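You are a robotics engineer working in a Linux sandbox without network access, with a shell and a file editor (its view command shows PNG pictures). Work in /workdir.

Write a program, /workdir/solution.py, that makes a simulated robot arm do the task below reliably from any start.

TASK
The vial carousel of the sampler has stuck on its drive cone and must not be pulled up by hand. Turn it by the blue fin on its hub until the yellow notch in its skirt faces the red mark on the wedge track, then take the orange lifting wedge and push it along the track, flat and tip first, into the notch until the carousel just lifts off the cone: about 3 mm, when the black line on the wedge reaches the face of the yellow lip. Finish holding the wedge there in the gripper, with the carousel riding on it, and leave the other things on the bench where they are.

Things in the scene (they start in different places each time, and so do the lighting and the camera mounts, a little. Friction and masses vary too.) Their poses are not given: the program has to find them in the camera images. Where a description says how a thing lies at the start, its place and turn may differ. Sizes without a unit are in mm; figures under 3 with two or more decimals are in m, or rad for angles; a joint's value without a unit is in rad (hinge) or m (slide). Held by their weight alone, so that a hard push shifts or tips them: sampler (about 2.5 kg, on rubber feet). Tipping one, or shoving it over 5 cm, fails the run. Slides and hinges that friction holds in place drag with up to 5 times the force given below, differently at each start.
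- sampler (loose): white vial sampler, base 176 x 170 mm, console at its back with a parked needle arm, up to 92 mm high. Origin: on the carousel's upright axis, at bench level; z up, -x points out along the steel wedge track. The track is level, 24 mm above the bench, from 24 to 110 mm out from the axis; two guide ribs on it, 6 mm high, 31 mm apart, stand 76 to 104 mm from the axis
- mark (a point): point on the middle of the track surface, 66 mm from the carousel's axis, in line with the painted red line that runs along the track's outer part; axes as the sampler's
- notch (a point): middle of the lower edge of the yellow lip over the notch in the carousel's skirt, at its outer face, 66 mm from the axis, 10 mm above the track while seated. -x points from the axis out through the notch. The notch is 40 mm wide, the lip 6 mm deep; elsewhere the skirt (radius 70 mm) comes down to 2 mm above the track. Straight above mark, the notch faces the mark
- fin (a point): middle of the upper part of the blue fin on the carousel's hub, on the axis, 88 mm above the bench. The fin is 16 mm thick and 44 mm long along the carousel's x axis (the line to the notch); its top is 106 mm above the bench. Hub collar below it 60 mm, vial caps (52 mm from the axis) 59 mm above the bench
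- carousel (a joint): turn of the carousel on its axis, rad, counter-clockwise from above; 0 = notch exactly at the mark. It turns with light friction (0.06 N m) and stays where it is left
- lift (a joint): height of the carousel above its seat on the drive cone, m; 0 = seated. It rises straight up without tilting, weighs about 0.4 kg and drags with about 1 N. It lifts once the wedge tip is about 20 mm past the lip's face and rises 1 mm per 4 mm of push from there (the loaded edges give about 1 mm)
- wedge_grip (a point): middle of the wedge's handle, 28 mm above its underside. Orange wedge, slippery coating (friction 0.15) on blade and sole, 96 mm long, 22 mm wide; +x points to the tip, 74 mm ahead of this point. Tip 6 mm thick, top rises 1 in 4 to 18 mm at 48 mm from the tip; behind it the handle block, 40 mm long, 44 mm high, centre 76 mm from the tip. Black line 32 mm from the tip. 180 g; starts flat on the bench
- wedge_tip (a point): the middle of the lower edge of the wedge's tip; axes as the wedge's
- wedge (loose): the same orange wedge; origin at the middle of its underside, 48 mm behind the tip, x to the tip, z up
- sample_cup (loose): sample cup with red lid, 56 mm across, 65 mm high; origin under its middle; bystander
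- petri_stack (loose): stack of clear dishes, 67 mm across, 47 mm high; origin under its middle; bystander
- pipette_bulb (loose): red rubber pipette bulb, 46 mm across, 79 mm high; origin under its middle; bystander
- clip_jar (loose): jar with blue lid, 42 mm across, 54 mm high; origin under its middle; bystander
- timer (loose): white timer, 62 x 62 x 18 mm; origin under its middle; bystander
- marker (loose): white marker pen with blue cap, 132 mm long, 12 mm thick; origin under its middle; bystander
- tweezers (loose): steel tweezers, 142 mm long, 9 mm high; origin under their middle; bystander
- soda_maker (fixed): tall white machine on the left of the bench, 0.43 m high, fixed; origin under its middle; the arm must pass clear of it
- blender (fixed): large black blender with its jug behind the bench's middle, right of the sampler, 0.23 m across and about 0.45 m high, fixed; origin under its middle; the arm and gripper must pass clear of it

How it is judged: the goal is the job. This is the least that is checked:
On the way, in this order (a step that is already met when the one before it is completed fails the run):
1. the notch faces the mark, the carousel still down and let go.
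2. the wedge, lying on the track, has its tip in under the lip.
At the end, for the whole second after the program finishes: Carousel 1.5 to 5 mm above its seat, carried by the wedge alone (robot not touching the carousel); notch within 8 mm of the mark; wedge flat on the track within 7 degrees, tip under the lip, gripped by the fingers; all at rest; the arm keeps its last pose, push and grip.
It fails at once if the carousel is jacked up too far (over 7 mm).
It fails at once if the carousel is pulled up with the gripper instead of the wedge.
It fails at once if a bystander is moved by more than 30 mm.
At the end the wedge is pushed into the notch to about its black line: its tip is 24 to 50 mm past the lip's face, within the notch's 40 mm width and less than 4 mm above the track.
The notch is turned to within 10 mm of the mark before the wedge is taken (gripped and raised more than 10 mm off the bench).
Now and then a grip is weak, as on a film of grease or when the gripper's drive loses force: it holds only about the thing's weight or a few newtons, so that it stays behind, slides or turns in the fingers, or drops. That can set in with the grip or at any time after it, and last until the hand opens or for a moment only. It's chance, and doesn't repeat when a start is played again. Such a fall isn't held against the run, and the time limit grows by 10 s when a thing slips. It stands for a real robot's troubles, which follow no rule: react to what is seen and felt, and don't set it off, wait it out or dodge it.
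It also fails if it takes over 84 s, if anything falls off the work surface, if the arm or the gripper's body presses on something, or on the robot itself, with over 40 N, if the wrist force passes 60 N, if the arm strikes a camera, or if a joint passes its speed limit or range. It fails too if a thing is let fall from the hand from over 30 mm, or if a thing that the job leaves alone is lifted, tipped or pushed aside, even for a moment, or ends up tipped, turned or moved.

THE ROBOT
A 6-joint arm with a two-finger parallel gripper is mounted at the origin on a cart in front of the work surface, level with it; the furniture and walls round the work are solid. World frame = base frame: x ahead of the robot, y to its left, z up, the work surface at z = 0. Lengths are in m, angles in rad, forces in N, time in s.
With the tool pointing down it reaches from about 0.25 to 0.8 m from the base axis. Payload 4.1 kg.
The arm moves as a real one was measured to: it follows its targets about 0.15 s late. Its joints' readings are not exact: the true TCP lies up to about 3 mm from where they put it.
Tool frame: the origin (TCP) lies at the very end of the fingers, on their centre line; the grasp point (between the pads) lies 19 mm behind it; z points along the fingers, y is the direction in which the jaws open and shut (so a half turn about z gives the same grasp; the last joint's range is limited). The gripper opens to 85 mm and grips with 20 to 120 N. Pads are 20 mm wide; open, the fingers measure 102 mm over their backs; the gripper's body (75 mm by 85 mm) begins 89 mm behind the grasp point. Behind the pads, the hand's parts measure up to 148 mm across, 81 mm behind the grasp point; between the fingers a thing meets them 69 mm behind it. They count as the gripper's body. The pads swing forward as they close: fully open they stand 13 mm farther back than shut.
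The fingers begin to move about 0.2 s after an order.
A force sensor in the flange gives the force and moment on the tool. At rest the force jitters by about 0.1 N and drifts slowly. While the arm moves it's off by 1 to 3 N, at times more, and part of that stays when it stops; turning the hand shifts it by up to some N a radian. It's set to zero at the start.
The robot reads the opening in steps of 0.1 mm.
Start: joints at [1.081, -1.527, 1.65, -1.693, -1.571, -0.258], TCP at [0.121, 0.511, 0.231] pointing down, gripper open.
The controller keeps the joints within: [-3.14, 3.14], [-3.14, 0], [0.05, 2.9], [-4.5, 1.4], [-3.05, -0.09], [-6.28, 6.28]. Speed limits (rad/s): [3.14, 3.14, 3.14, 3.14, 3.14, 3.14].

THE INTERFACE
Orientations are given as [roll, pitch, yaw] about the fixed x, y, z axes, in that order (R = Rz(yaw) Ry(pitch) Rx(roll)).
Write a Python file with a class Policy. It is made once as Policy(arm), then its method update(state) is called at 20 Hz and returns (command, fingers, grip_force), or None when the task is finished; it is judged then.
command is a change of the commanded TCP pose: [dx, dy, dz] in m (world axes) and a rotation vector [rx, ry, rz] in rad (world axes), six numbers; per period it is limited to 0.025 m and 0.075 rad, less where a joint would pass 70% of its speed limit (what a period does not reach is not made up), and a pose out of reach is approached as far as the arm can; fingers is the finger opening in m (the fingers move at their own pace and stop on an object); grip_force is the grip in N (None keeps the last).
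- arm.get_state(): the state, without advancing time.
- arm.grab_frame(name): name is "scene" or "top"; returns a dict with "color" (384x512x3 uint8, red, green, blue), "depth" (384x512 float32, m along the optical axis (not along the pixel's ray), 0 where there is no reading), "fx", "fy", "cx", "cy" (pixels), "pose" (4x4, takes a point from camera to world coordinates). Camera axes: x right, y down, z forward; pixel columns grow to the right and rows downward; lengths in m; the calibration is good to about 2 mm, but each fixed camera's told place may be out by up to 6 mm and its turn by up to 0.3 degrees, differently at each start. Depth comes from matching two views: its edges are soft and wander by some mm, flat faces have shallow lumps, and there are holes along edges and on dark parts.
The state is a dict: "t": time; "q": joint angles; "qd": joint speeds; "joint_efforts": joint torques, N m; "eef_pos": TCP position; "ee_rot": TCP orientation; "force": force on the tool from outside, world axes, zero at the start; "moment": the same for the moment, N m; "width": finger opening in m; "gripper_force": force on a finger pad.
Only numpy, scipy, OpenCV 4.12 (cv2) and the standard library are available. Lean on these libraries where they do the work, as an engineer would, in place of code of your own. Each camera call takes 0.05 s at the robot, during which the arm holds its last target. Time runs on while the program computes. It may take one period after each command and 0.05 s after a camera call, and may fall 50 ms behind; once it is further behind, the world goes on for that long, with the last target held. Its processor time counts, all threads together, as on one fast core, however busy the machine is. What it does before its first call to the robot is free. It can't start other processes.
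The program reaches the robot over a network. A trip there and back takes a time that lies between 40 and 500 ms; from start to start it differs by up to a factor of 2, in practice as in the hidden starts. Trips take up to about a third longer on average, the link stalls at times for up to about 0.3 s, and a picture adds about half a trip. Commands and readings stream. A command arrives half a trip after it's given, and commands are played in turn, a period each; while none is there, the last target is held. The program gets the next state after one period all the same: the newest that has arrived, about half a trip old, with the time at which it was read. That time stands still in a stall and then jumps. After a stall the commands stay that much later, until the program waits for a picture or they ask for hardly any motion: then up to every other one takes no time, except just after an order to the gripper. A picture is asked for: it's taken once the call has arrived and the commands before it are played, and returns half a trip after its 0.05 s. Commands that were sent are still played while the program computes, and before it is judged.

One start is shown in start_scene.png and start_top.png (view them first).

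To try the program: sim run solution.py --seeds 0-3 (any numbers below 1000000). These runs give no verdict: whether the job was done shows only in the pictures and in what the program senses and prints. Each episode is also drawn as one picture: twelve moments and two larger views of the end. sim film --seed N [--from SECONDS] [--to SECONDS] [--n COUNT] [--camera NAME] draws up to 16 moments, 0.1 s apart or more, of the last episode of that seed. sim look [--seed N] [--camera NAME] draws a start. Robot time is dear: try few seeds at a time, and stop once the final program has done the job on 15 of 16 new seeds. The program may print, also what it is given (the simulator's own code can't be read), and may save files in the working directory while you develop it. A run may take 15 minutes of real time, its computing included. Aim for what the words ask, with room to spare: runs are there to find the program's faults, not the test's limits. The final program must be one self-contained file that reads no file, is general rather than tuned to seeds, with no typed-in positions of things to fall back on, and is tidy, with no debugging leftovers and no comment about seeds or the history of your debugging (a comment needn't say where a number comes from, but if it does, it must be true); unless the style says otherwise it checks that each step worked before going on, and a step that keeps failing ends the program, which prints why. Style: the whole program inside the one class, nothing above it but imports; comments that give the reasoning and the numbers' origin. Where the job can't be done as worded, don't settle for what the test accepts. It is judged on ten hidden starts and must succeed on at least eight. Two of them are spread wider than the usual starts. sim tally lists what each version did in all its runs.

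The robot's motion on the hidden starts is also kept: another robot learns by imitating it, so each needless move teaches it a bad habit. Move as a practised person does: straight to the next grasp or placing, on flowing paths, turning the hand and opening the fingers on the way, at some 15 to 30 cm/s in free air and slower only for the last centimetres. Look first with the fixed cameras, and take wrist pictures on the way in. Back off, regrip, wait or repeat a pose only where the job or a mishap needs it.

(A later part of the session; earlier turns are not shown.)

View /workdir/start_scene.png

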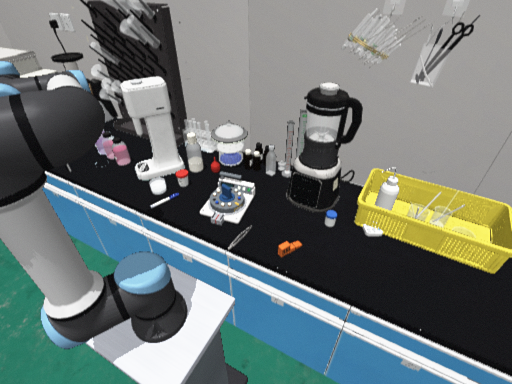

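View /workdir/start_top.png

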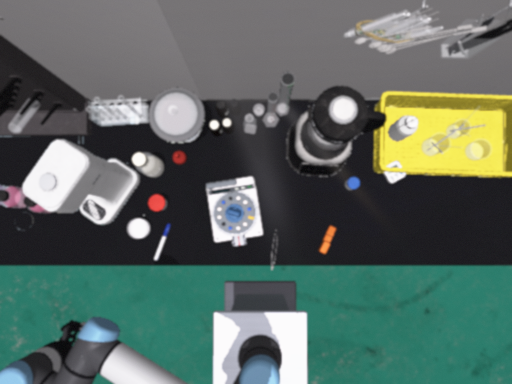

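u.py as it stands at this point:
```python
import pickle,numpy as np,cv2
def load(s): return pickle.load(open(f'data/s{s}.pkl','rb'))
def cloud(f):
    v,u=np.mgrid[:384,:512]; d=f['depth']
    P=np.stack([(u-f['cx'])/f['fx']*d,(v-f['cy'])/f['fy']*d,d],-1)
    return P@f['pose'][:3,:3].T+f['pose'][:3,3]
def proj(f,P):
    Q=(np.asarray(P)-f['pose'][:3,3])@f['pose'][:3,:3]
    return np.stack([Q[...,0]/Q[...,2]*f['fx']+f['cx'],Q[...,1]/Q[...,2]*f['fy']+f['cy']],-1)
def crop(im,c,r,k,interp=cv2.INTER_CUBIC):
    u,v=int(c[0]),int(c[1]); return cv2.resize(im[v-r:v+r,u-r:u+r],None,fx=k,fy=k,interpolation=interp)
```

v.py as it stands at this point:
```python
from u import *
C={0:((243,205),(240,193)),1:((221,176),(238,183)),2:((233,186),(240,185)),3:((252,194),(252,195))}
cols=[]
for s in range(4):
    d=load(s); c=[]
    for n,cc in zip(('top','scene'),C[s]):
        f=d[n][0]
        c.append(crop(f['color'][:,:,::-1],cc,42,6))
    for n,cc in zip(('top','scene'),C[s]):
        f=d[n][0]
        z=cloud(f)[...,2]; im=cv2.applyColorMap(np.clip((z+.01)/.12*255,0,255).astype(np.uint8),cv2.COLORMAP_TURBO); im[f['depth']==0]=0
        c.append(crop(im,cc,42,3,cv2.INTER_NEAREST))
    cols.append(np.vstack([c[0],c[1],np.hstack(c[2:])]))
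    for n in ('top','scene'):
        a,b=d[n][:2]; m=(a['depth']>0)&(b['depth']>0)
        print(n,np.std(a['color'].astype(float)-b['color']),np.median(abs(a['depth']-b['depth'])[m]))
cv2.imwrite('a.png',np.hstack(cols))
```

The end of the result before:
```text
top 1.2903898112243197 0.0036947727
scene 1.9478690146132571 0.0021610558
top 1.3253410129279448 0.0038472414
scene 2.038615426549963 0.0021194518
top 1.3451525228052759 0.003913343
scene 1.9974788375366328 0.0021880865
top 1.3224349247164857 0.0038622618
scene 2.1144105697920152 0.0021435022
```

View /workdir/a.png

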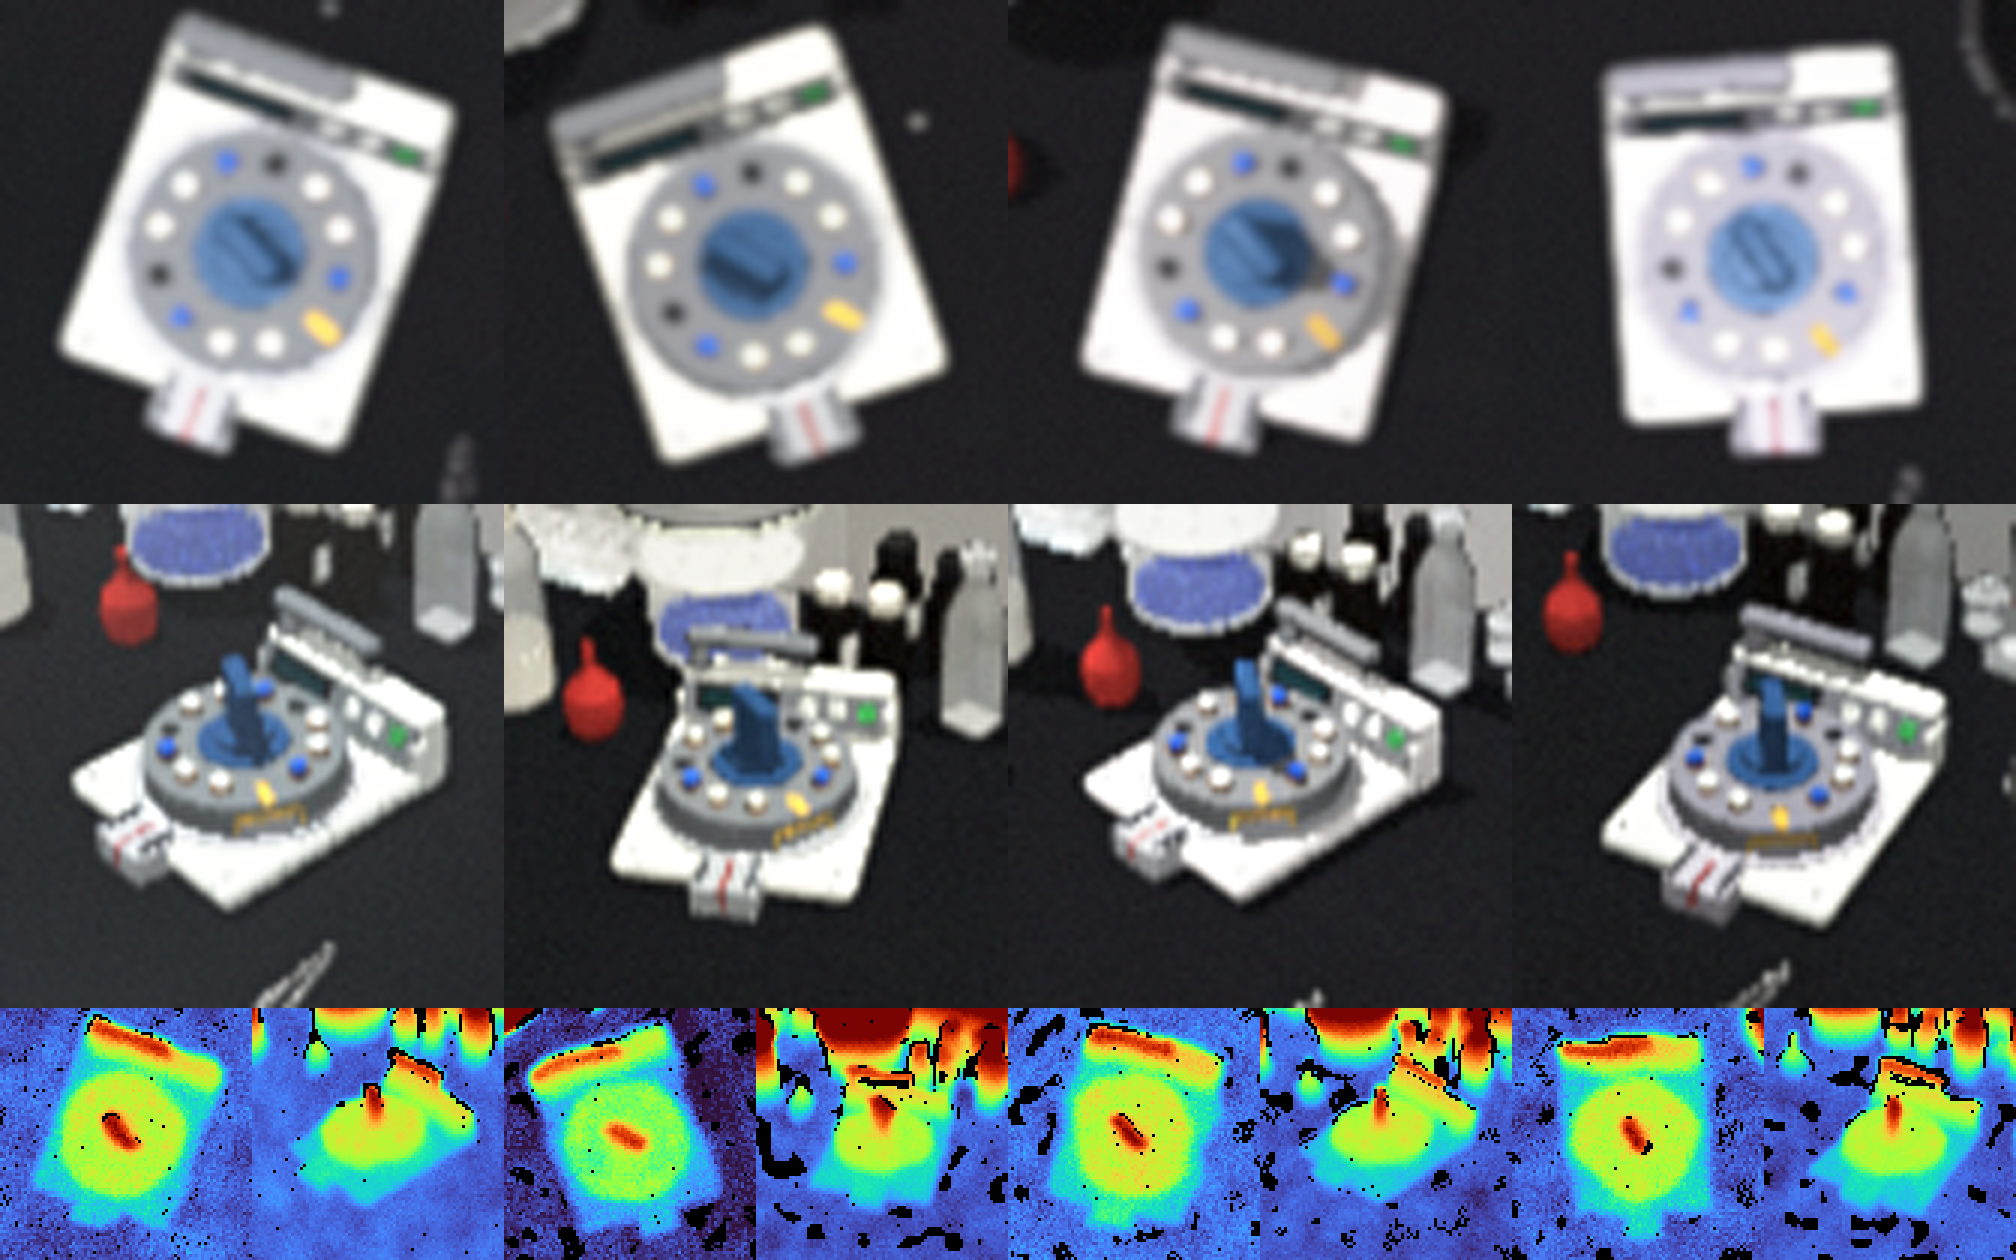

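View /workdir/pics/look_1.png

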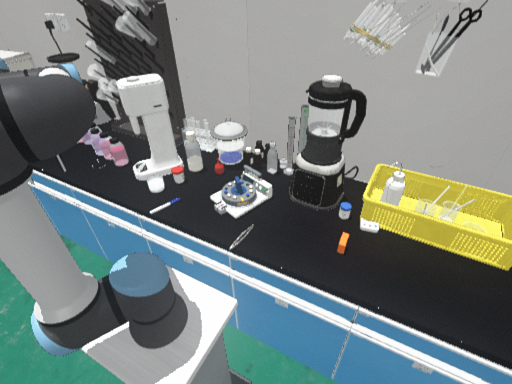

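```bash
cd /workdir; cat > v.py <<'E'
from u import *
cols=[]
for s in range(4):
    d=load(s); c=[];cs=[]
    for n in ('top','scene'):
        f=d[n][0]; h=cv2.cvtColor(f['color'],cv2.COLOR_RGB2HSV)
        m=((h[...,0]>6)&(h[...,0]<18)&(h[...,1]>150)&(h[...,2]>120)).astype(np.uint8)
        k,l,st,ce=cv2.connectedComponentsWithStats(m); cc=ce[1+st[1:,4].argmax()]; cs.append(cc)
        print(n,cloud(f)[int(cc[1]),int(cc[0])], f['color'][int(cc[1]),int(cc[0])])
        c.append(crop(f['color'][:,:,::-1],cc,21,12,cv2.INTER_NEAREST))
    for n,cc in zip(('top','scene'),cs):
        f=d[n][0]
        z=cloud(f)[...,2]; im=cv2.applyColorMap(np.clip((z+.01)/.07*255,0,255).astype(np.uint8),cv2.COLORMAP_TURBO); im[f['depth']==0]=0
        c.append(crop(im,cc,21,6,cv2.INTER_NEAREST))
    cols.append(np.vstack([c[0],c[1],np.hstack(c[2:])]))
cv2.imwrite('a.png',np.hstack(cols))
E
python3 v.py; for s in 4 5 6 7 8 9 10 11 12 13 14 15 16 17 18 19; do sim look --seed $s --camera top >/dev/null; done; ls pics
python3 -c "
import cv2,numpy as np
I=[cv2.imread(f'pics/look_{i}.png')[80:290,80:440] for i in range(2,18)]
cv2.imwrite('b.png',cv2.resize(np.vstack([np.hstack(I[i:i+4]) for i in range(0,16,4)]),None,fx=1.4,fy=1.4))"
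```

View /workdir/a.png

View /workdir/b.png

```text
top [ 0.50068781 -0.3737622   0.01947756] [253 163  79]
scene [ 0.45458203 -0.37733716  0.04634207] [254 186  93]
top [ 0.39585418 -0.22340416  0.01142708] [253 164  82]
scene [ 0.36523057 -0.23781971  0.04577348] [254 175  86]
top [ 0.42100677 -0.42655401  0.02660613] [248 144  69]
scene [ 0.39184856 -0.42266288  0.03289357] [144  70  35]
top [ 0.37833604 -0.25420348  0.03157418] [254 168  88]
scene [ 0.3472932  -0.25661006  0.04558076] [254 171  84]
look_1.png
look_10.png
look_11.png
look_12.png
look_13.png
look_14.png
look_15.png
look_16.png
look_17.png
look_18.png
look_3.png
look_4.png
look_5.png
look_6.png
look_7.png
look_8.png
look_9.png
[ WARN:0@0.007] global loadsave.cpp:275 findDecoder imread_('pics/look_2.png'): can't open/read file: check file path/integrity
Traceback (most recent call last):
  File "<string>", line 3, in <module>
    I=[cv2.imread(f'pics/look_{i}.png')[80:290,80:440] for i in range(2,18)]
       ~~~~~~~~~~~~~~~~~~~~~~~~~~~~~~~~^^^^^^^^^^^^^^^
TypeError: 'NoneType' object is not subscriptable
```

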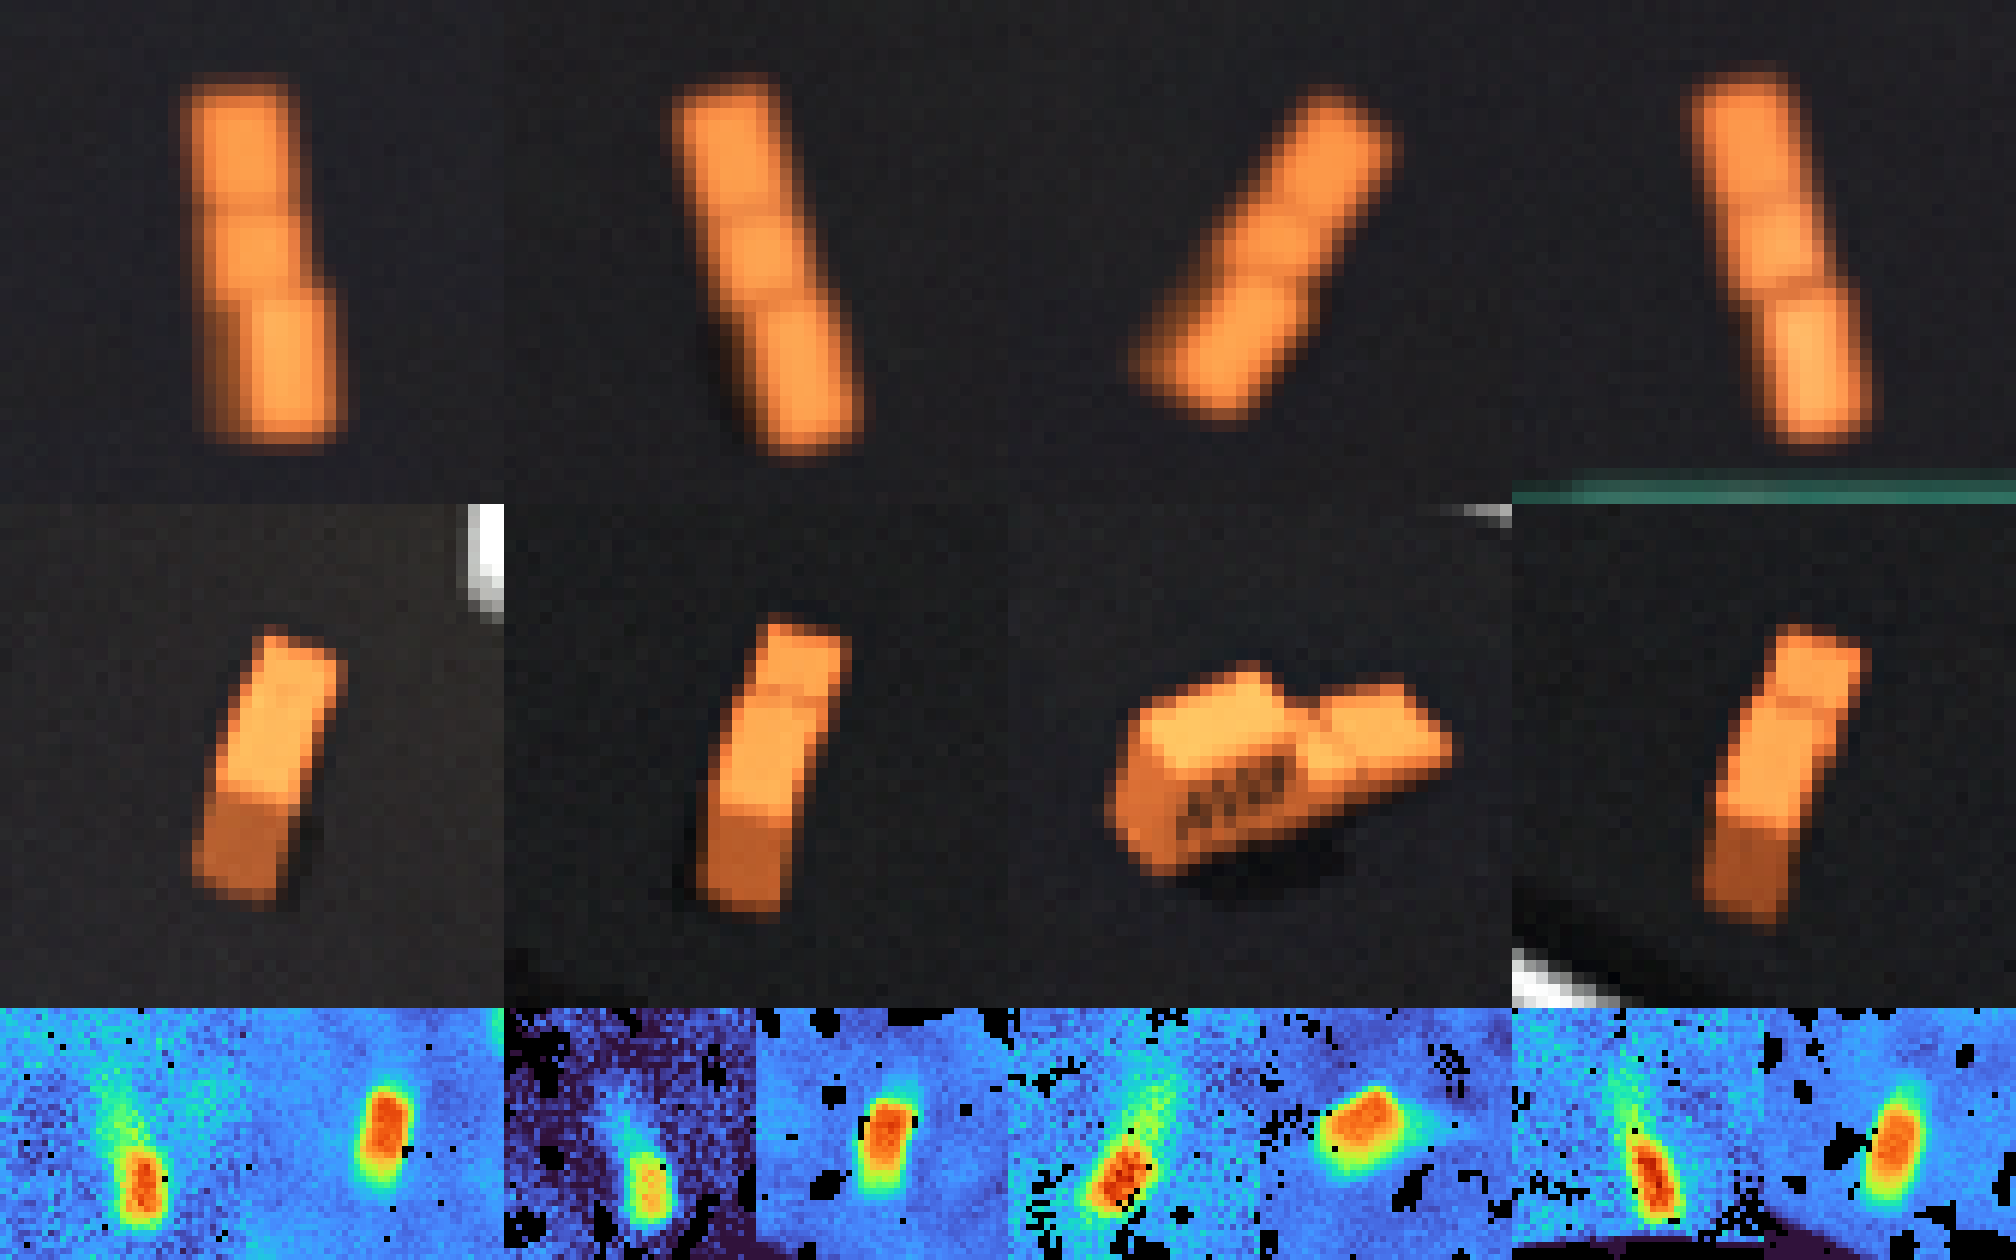

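```text
The path /workdir/b.png does not exist. Please provide a valid path.
```

```bash
cd /workdir; python3 -c "
import cv2,numpy as np
I=[cv2.imread(f'pics/look_{i}.png')[80:290,80:440] for i in range(3,19)]
cv2.imwrite('b.png',cv2.resize(np.vstack([np.hstack(I[i:i+4]) for i in range(0,16,4)]),None,fx=1.4,fy=1.4))"
```

View /workdir/b.png

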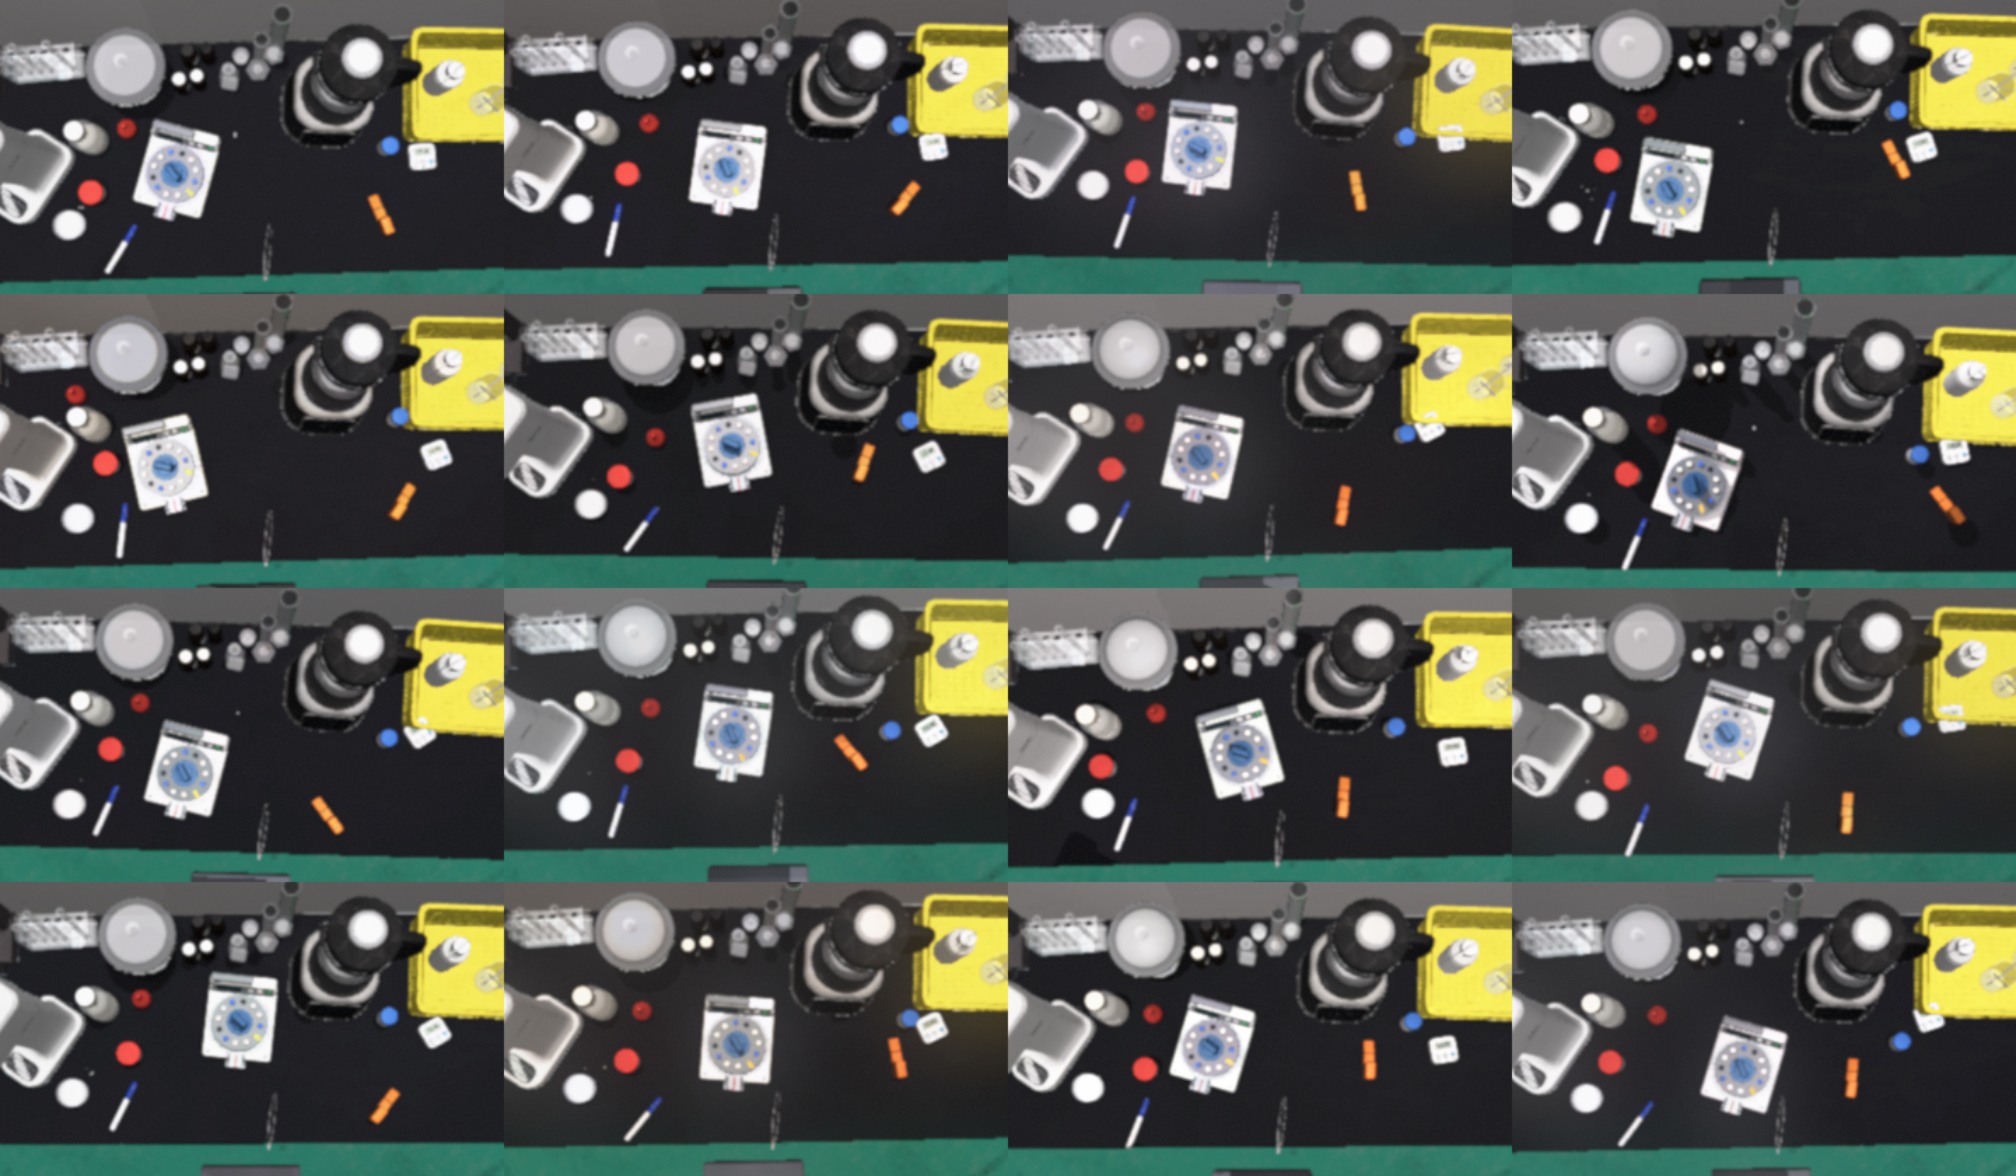

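```bash
cd /workdir; cat > v.py <<'E'
from u import *
def ray(f,uv,z):
    d=f['pose'][:3,:3]@np.array([(uv[0]-f['cx'])/f['fx'],(uv[1]-f['cy'])/f['fy'],1]); o=f['pose'][:3,3]
    return o+d*(z-o[2])/d[2]
def rect(f,c,yaw,z,R=.125,k=4):
    g=np.arange(-R,R,.001/k); X,Y=np.meshgrid(g,-g)
    P=np.stack([c[0]+np.cos(yaw)*X-np.sin(yaw)*Y,c[1]+np.sin(yaw)*X+np.cos(yaw)*Y,0*X+z],-1)
    uv=proj(f,P).astype(np.float32)
    im=cv2.remap(f['color'][:,:,::-1].copy(),uv[...,0],uv[...,1],cv2.INTER_CUBIC)
    o=im.copy()
    for t in range(-120,121,10):
        p=int((t+R*1000)*k); col=(0,0,255) if t%50==0 else (0,200,0)
        cv2.line(o,(p,0),(p,2000),col,1); cv2.line(o,(0,p),(2000,p),col,1)
    return cv2.addWeighted(im,.7,o,.3,0)
for s in range(4):
    d=load(s)
    for n in ('top','scene'):
      for i in range(2):
        f=d[n][i]; P=cloud(f); m=(f['depth']>0)&(abs(P[...,2])<.025)&(P[...,0]>.33)&(P[...,0]<.8)&(abs(P[...,1])<.6)&(f['color'].max(-1)<70)
        m=cv2.erode(m.astype(np.uint8),np.ones((3,3)))>0
        Q=P[m]; A=np.c_[np.ones(len(Q)),Q[:,0]-.5,Q[:,1]]; w=np.ones(len(Q),bool)
        for _ in range(3):
            c=np.linalg.lstsq(A[w],Q[w,2],rcond=None)[0]; r=Q[:,2]-A@c; w=abs(r)<2.5*r[w].std()
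        print(s,n,len(Q),np.round(c*1000,1),round(r[w].std()*1000,1))
d=load(3); f=d['top'][0]
c=ray(f,(252-42+(1763-1512)/6-.5,194-42+257/6-.5),.06); print(c)
yaw=np.radians(3.0)
cv2.imwrite('a.png',np.vstack([np.hstack([rect(d[n][0],c,yaw,z) for z in(.022,.054)]) for n in('top','scene')]))
ims=[]
for s in range(4):
    d=load(s); r=[]
    for n in('top','scene'):
        f=d[n][0]; z=cloud(f)[...,2]; z=cv2.medianBlur(z.astype(np.float32),5)
        r.append(cv2.applyColorMap(np.clip((z+.02)/.04*255,0,255).astype(np.uint8),cv2.COLORMAP_TURBO))
    ims.append(np.vstack(r))
cv2.imwrite('b.png',np.hstack(ims))
E
python3 v.py
```

View /workdir/a.png

View /workdir/b.png

```text
0 top 23353 [ 3.5 -2.2  0.1] 3.7
0 top 22718 [ 3.4 -1.6  0.1] 3.5
0 scene 14051 [ 3.8 -5.1  4.6] 2.0
0 scene 14175 [ 3.8 -4.8  5.1] 2.0
1 top 18854 [-6.1 -1.8  3.3] 3.7
1 top 19516 [-6.3 -1.1  3.5] 3.7
1 scene 11310 [1.8 1.9 5. ] 2.0
1 scene 10669 [1.5 2.  4.1] 1.9
2 top 19004 [5.9 2.3 2.8] 3.7
2 top 19574 [5.9 3.5 2.6] 3.6
2 scene 10202 [2.  1.1 6.2] 2.0
2 scene 10256 [1.8 2.5 5.7] 2.1
3 top 19996 [ 2.8 -0.6 -3.8] 3.7
3 top 19794 [ 2.7 -1.6 -3.9] 3.6
3 scene 10630 [ 2.5  2.4 -2. ] 2.1
3 scene 10813 [ 2.3  2.5 -2.5] 2.0
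[0.55810612 0.02078736 0.06      ]
```

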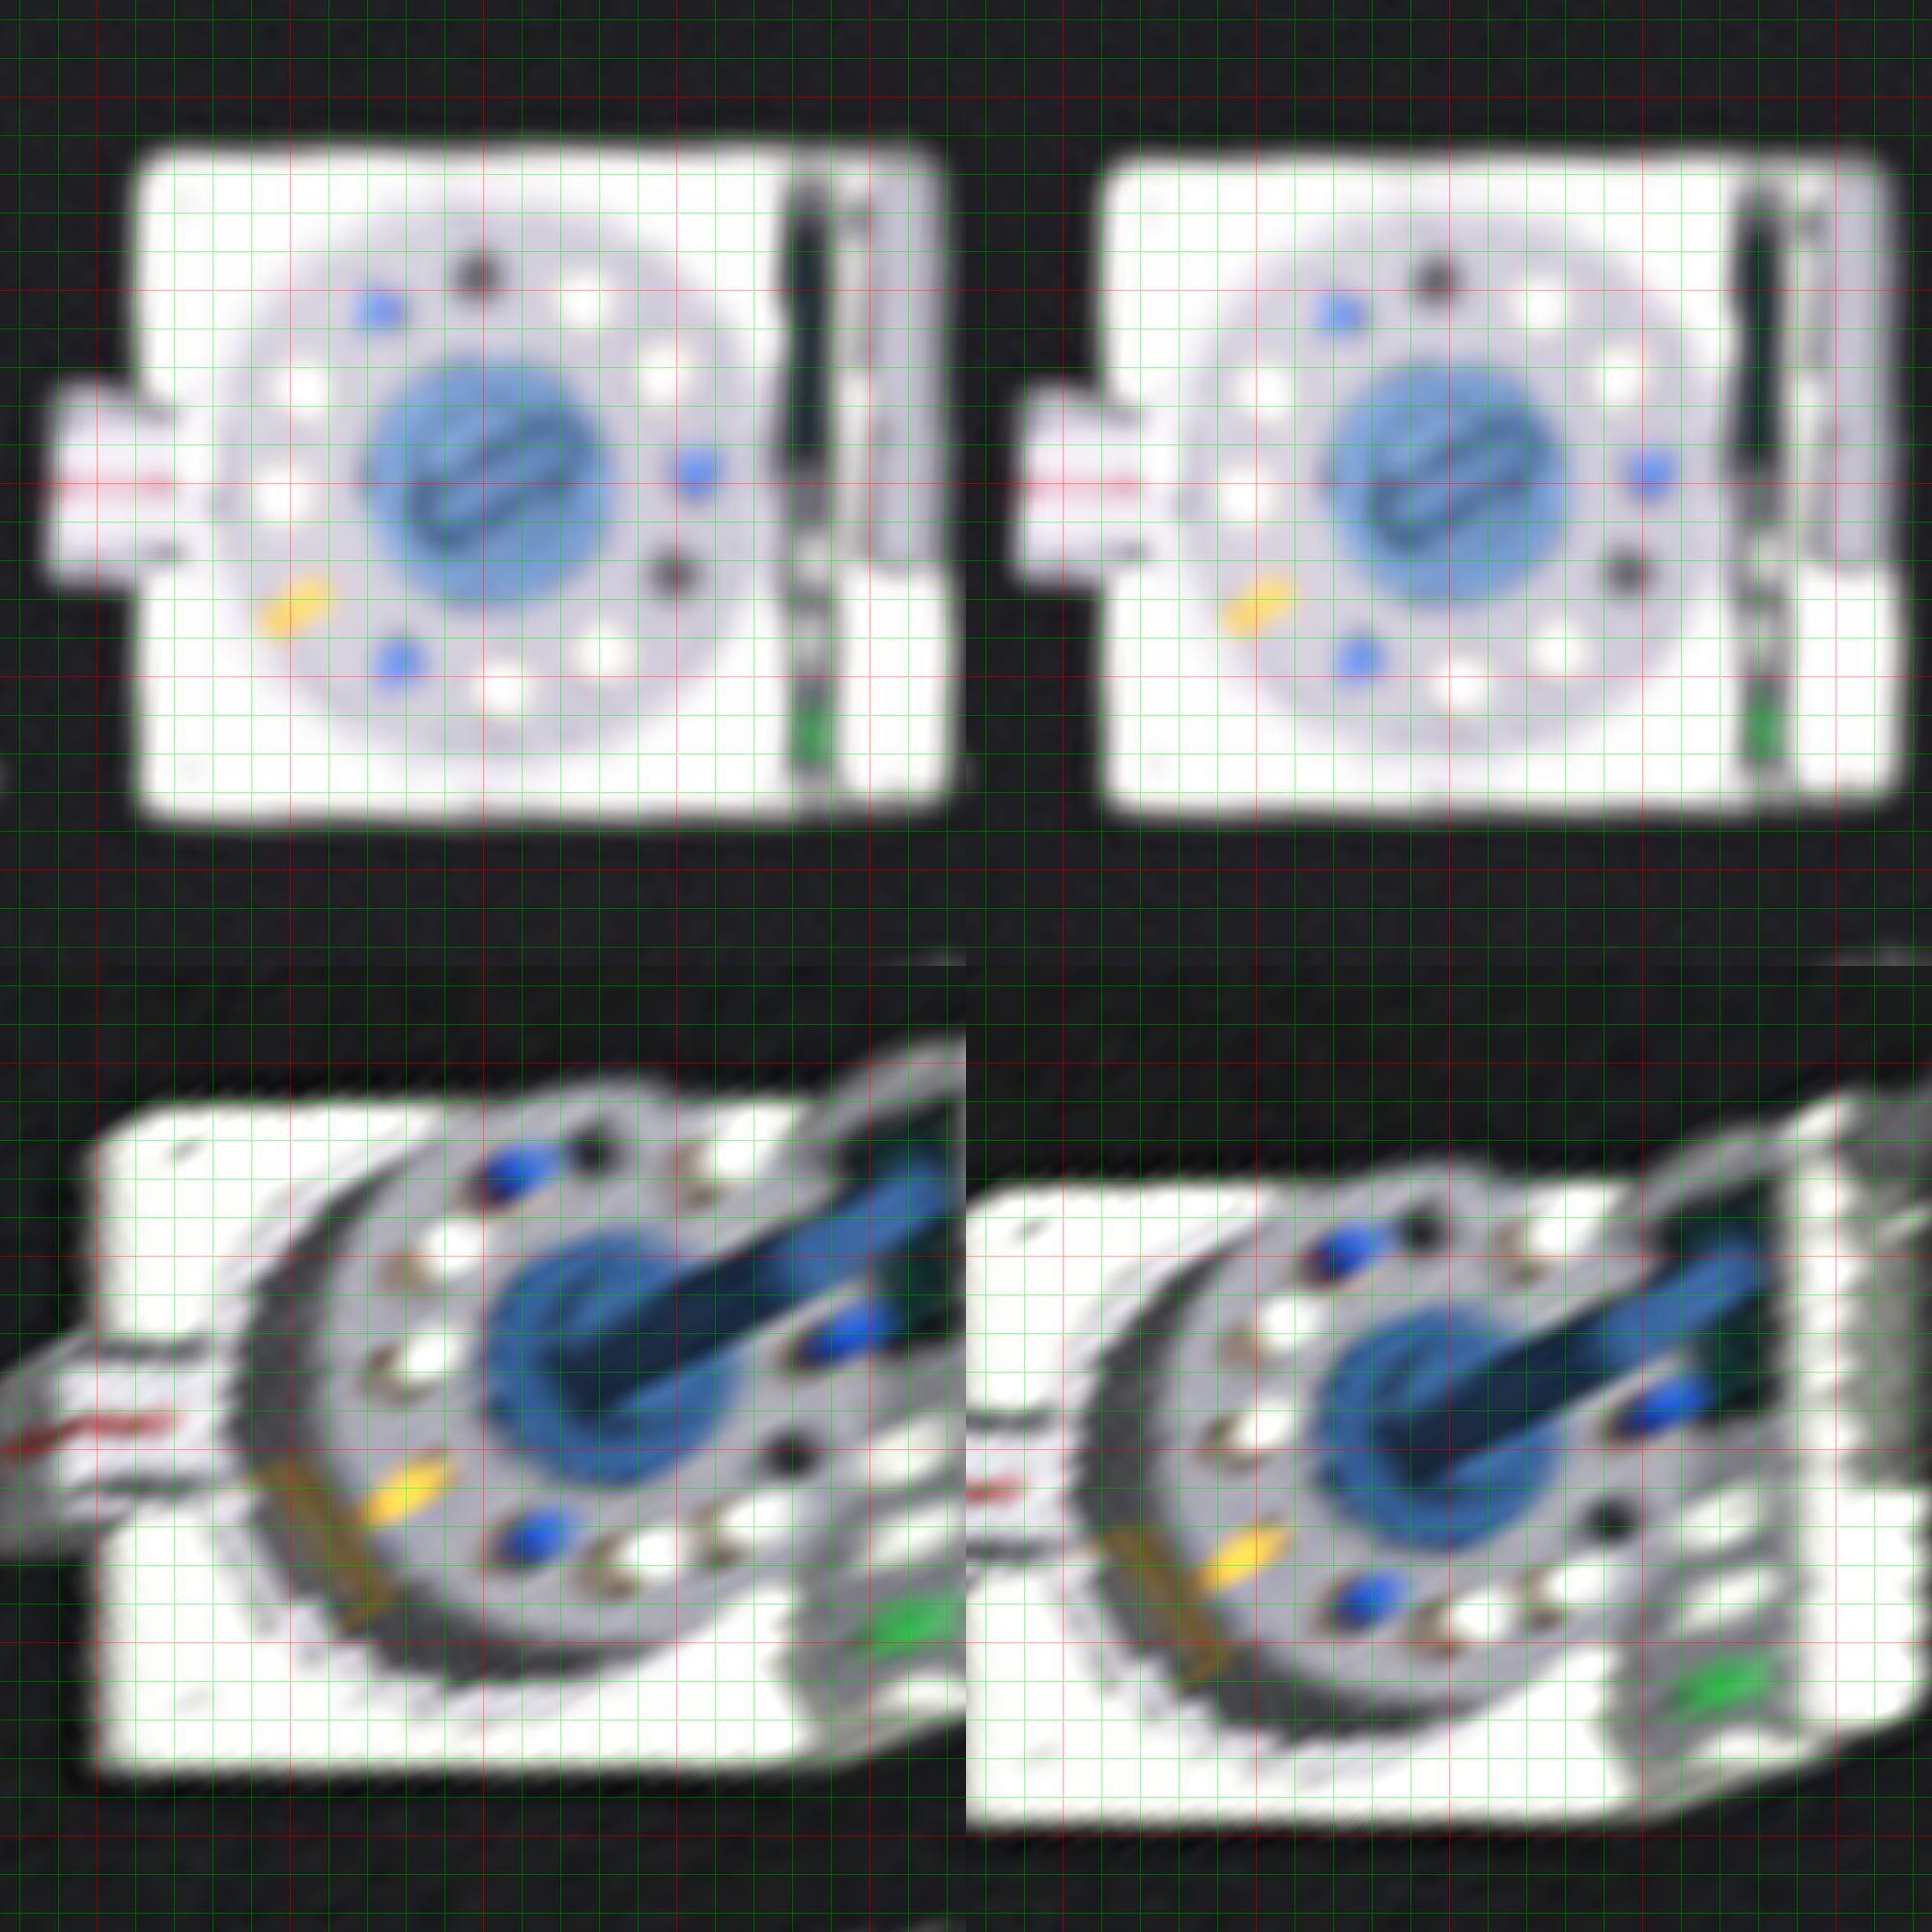

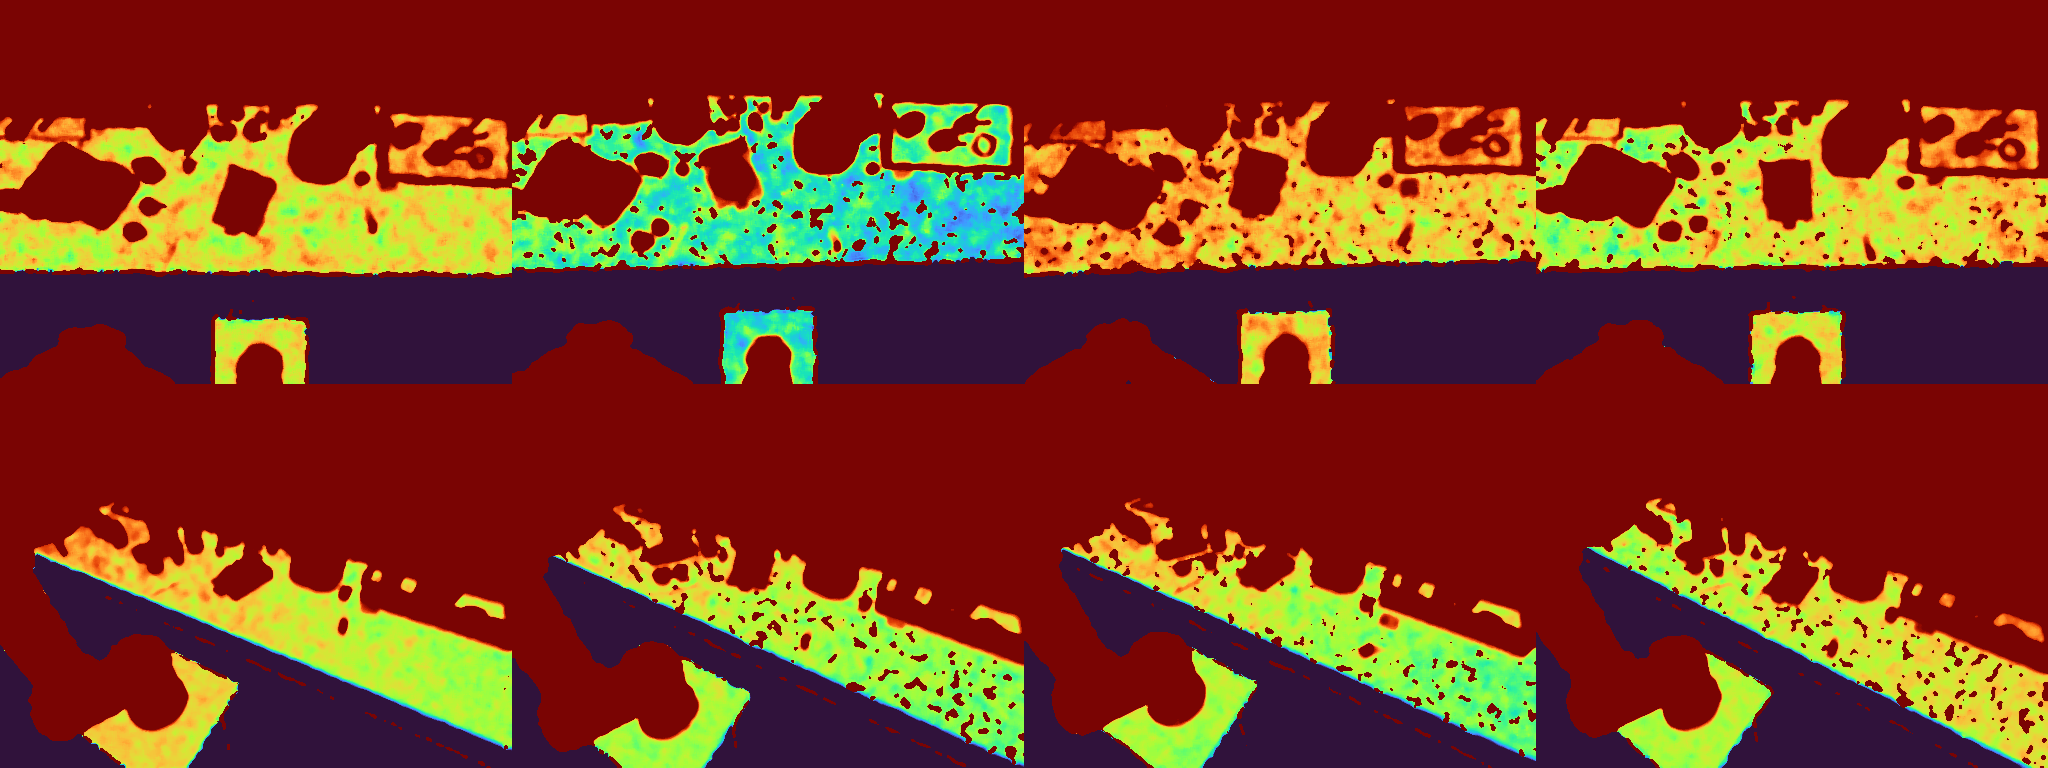

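```bash
cd /workdir; cat >> u.py <<'E'
from scipy.spatial.transform import Rotation as Rot
from scipy.ndimage import map_coordinates
def ray(f,uv,z):
    d=f['pose'][:3,:3]@np.array([(uv[0]-f['cx'])/f['fx'],(uv[1]-f['cy'])/f['fy'],1]); o=f['pose'][:3,3]
    return o+d*(z-o[2])/d[2]
def rect(f,c,yaw,z,R=.125,k=4,step=10):
    g=np.arange(-R,R,.001/k); X,Y=np.meshgrid(g,-g)
    P=np.stack([c[0]+np.cos(yaw)*X-np.sin(yaw)*Y,c[1]+np.sin(yaw)*X+np.cos(yaw)*Y,0*X+z],-1)
    uv=proj(f,P).astype(np.float32)
    im=cv2.remap(f['color'][:,:,::-1].copy(),uv[...,0],uv[...,1],cv2.INTER_CUBIC)
    o=im.copy()
    for t in range(-300,301,step):
        p=int((t+R*1000)*k); col=(0,0,255) if t%50==0 else (0,200,0)
        cv2.line(o,(p,0),(p,2000),col,1); cv2.line(o,(0,p),(2000,p),col,1)
    return cv2.addWeighted(im,.7,o,.3,0)
def level(f):
    f=dict(f); P=cloud(f); m=(f['depth']>0)&(abs(P[...,2])<.02)&(P[...,0]<.8)&(abs(P[...,1])<.7)&((f['color'].max(-1)<70)&(P[...,0]>.3)|(np.hypot(P[...,0],P[...,1])<.22))
    m=cv2.erode(m.astype(np.uint8),np.ones((5,5)))>0
    Q=P[m]; A=np.c_[np.ones(len(Q)),Q[:,0],Q[:,1]]; w=np.ones(len(Q),bool)
    for _ in range(3):
        c=np.linalg.lstsq(A[w],Q[w,2],rcond=None)[0]; r=Q[:,2]-A@c; w=abs(r)<2.5*r[w].std()
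    T=f['pose'].copy(); T[:3,:3]=Rot.from_rotvec([-c[2],c[1],0]).as_matrix()@T[:3,:3]; T[2,3]-=c@[1,T[0,3],T[1,3]]
    print('  lev',np.round([c[1]*1e3,c[2]*1e3,(T[2,3]-f['pose'][2,3])*1e3],1))
    f['pose']=T; return f
E
cat > v.py <<'E'
from u import *
ims=[]
for s in range(4):
    d=load(s); r=[]
    for n in('top','scene'):
        f=level(d[n][0]); r.append(rect(f,(0,0),0,0,.25,1,50))
        g=f['color'][...,0].astype(float)
        out=[]
        for nrm,tan,rng in(((1,0),(0,1),(-.14,.14) if n=='top' else (-.14,.08)),((0,-1),(1,0),(-.04,.14)),((0,1),(1,0),(-.04,.14))):
            t=np.linspace(*rng,30); o=np.linspace(.14,.19,101)
            P=t[:,None,None]*np.r_[tan,0]+o[None,:,None]*np.r_[nrm,0]; uv=proj(f,P)
            I=map_coordinates(g,[uv[...,1],uv[...,0]],order=1); G=np.clip(-np.diff(I,axis=1),0,None)**2
            e=(G*(o[1:]+o[:-1])/2).sum(1)/G.sum(1); out.append(np.round(np.polyfit(t,e,1)*1e3,1))
        print(s,n,out)
    ims.append(np.vstack(r))
cv2.imwrite('a.png',np.hstack(ims))
E
python3 v.py
```

View /workdir/a.png

```text
  lev [-0.5 -0.2 -3.4]
0 top [array([ 19.9, 158.1]), array([  7. , 157.9]), array([-17.8, 164.9])]
  lev [-3.   4.6 -3.9]
0 scene [array([ -3.9, 148.9]), array([ 21.8, 167.4]), array([-21.9, 166.1])]
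  lev [-1.   3.3  6.1]
1 top [array([  1.6, 148.3]), array([  2. , 157.9]), array([ 21.5, 162.3])]
  lev [2.5 4.9 2. ]
1 scene [array([-12.9, 148.7]), array([ 12. , 167.9]), array([-40.2, 170.3])]
  lev [ 1.1  2.3 -5.9]
2 top [array([ -3.4, 154.9]), array([  3.9, 160.5]), array([-11.5, 159.8])]
  lev [2.2 5.8 2.2]
2 scene [array([-11. , 143.6]), array([-25.8, 167.8]), array([-35.6, 170.3])]
  lev [-1.3 -3.7 -2.7]
3 top [array([ -0.5, 153.1]), array([  0.2, 161.5]), array([ -4.3, 160.6])]
  lev [ 2.7 -2.2 -1.2]
3 scene [array([ -9.3, 145.6]), array([ 10.1, 160.1]), array([-86.8, 160.2])]
```

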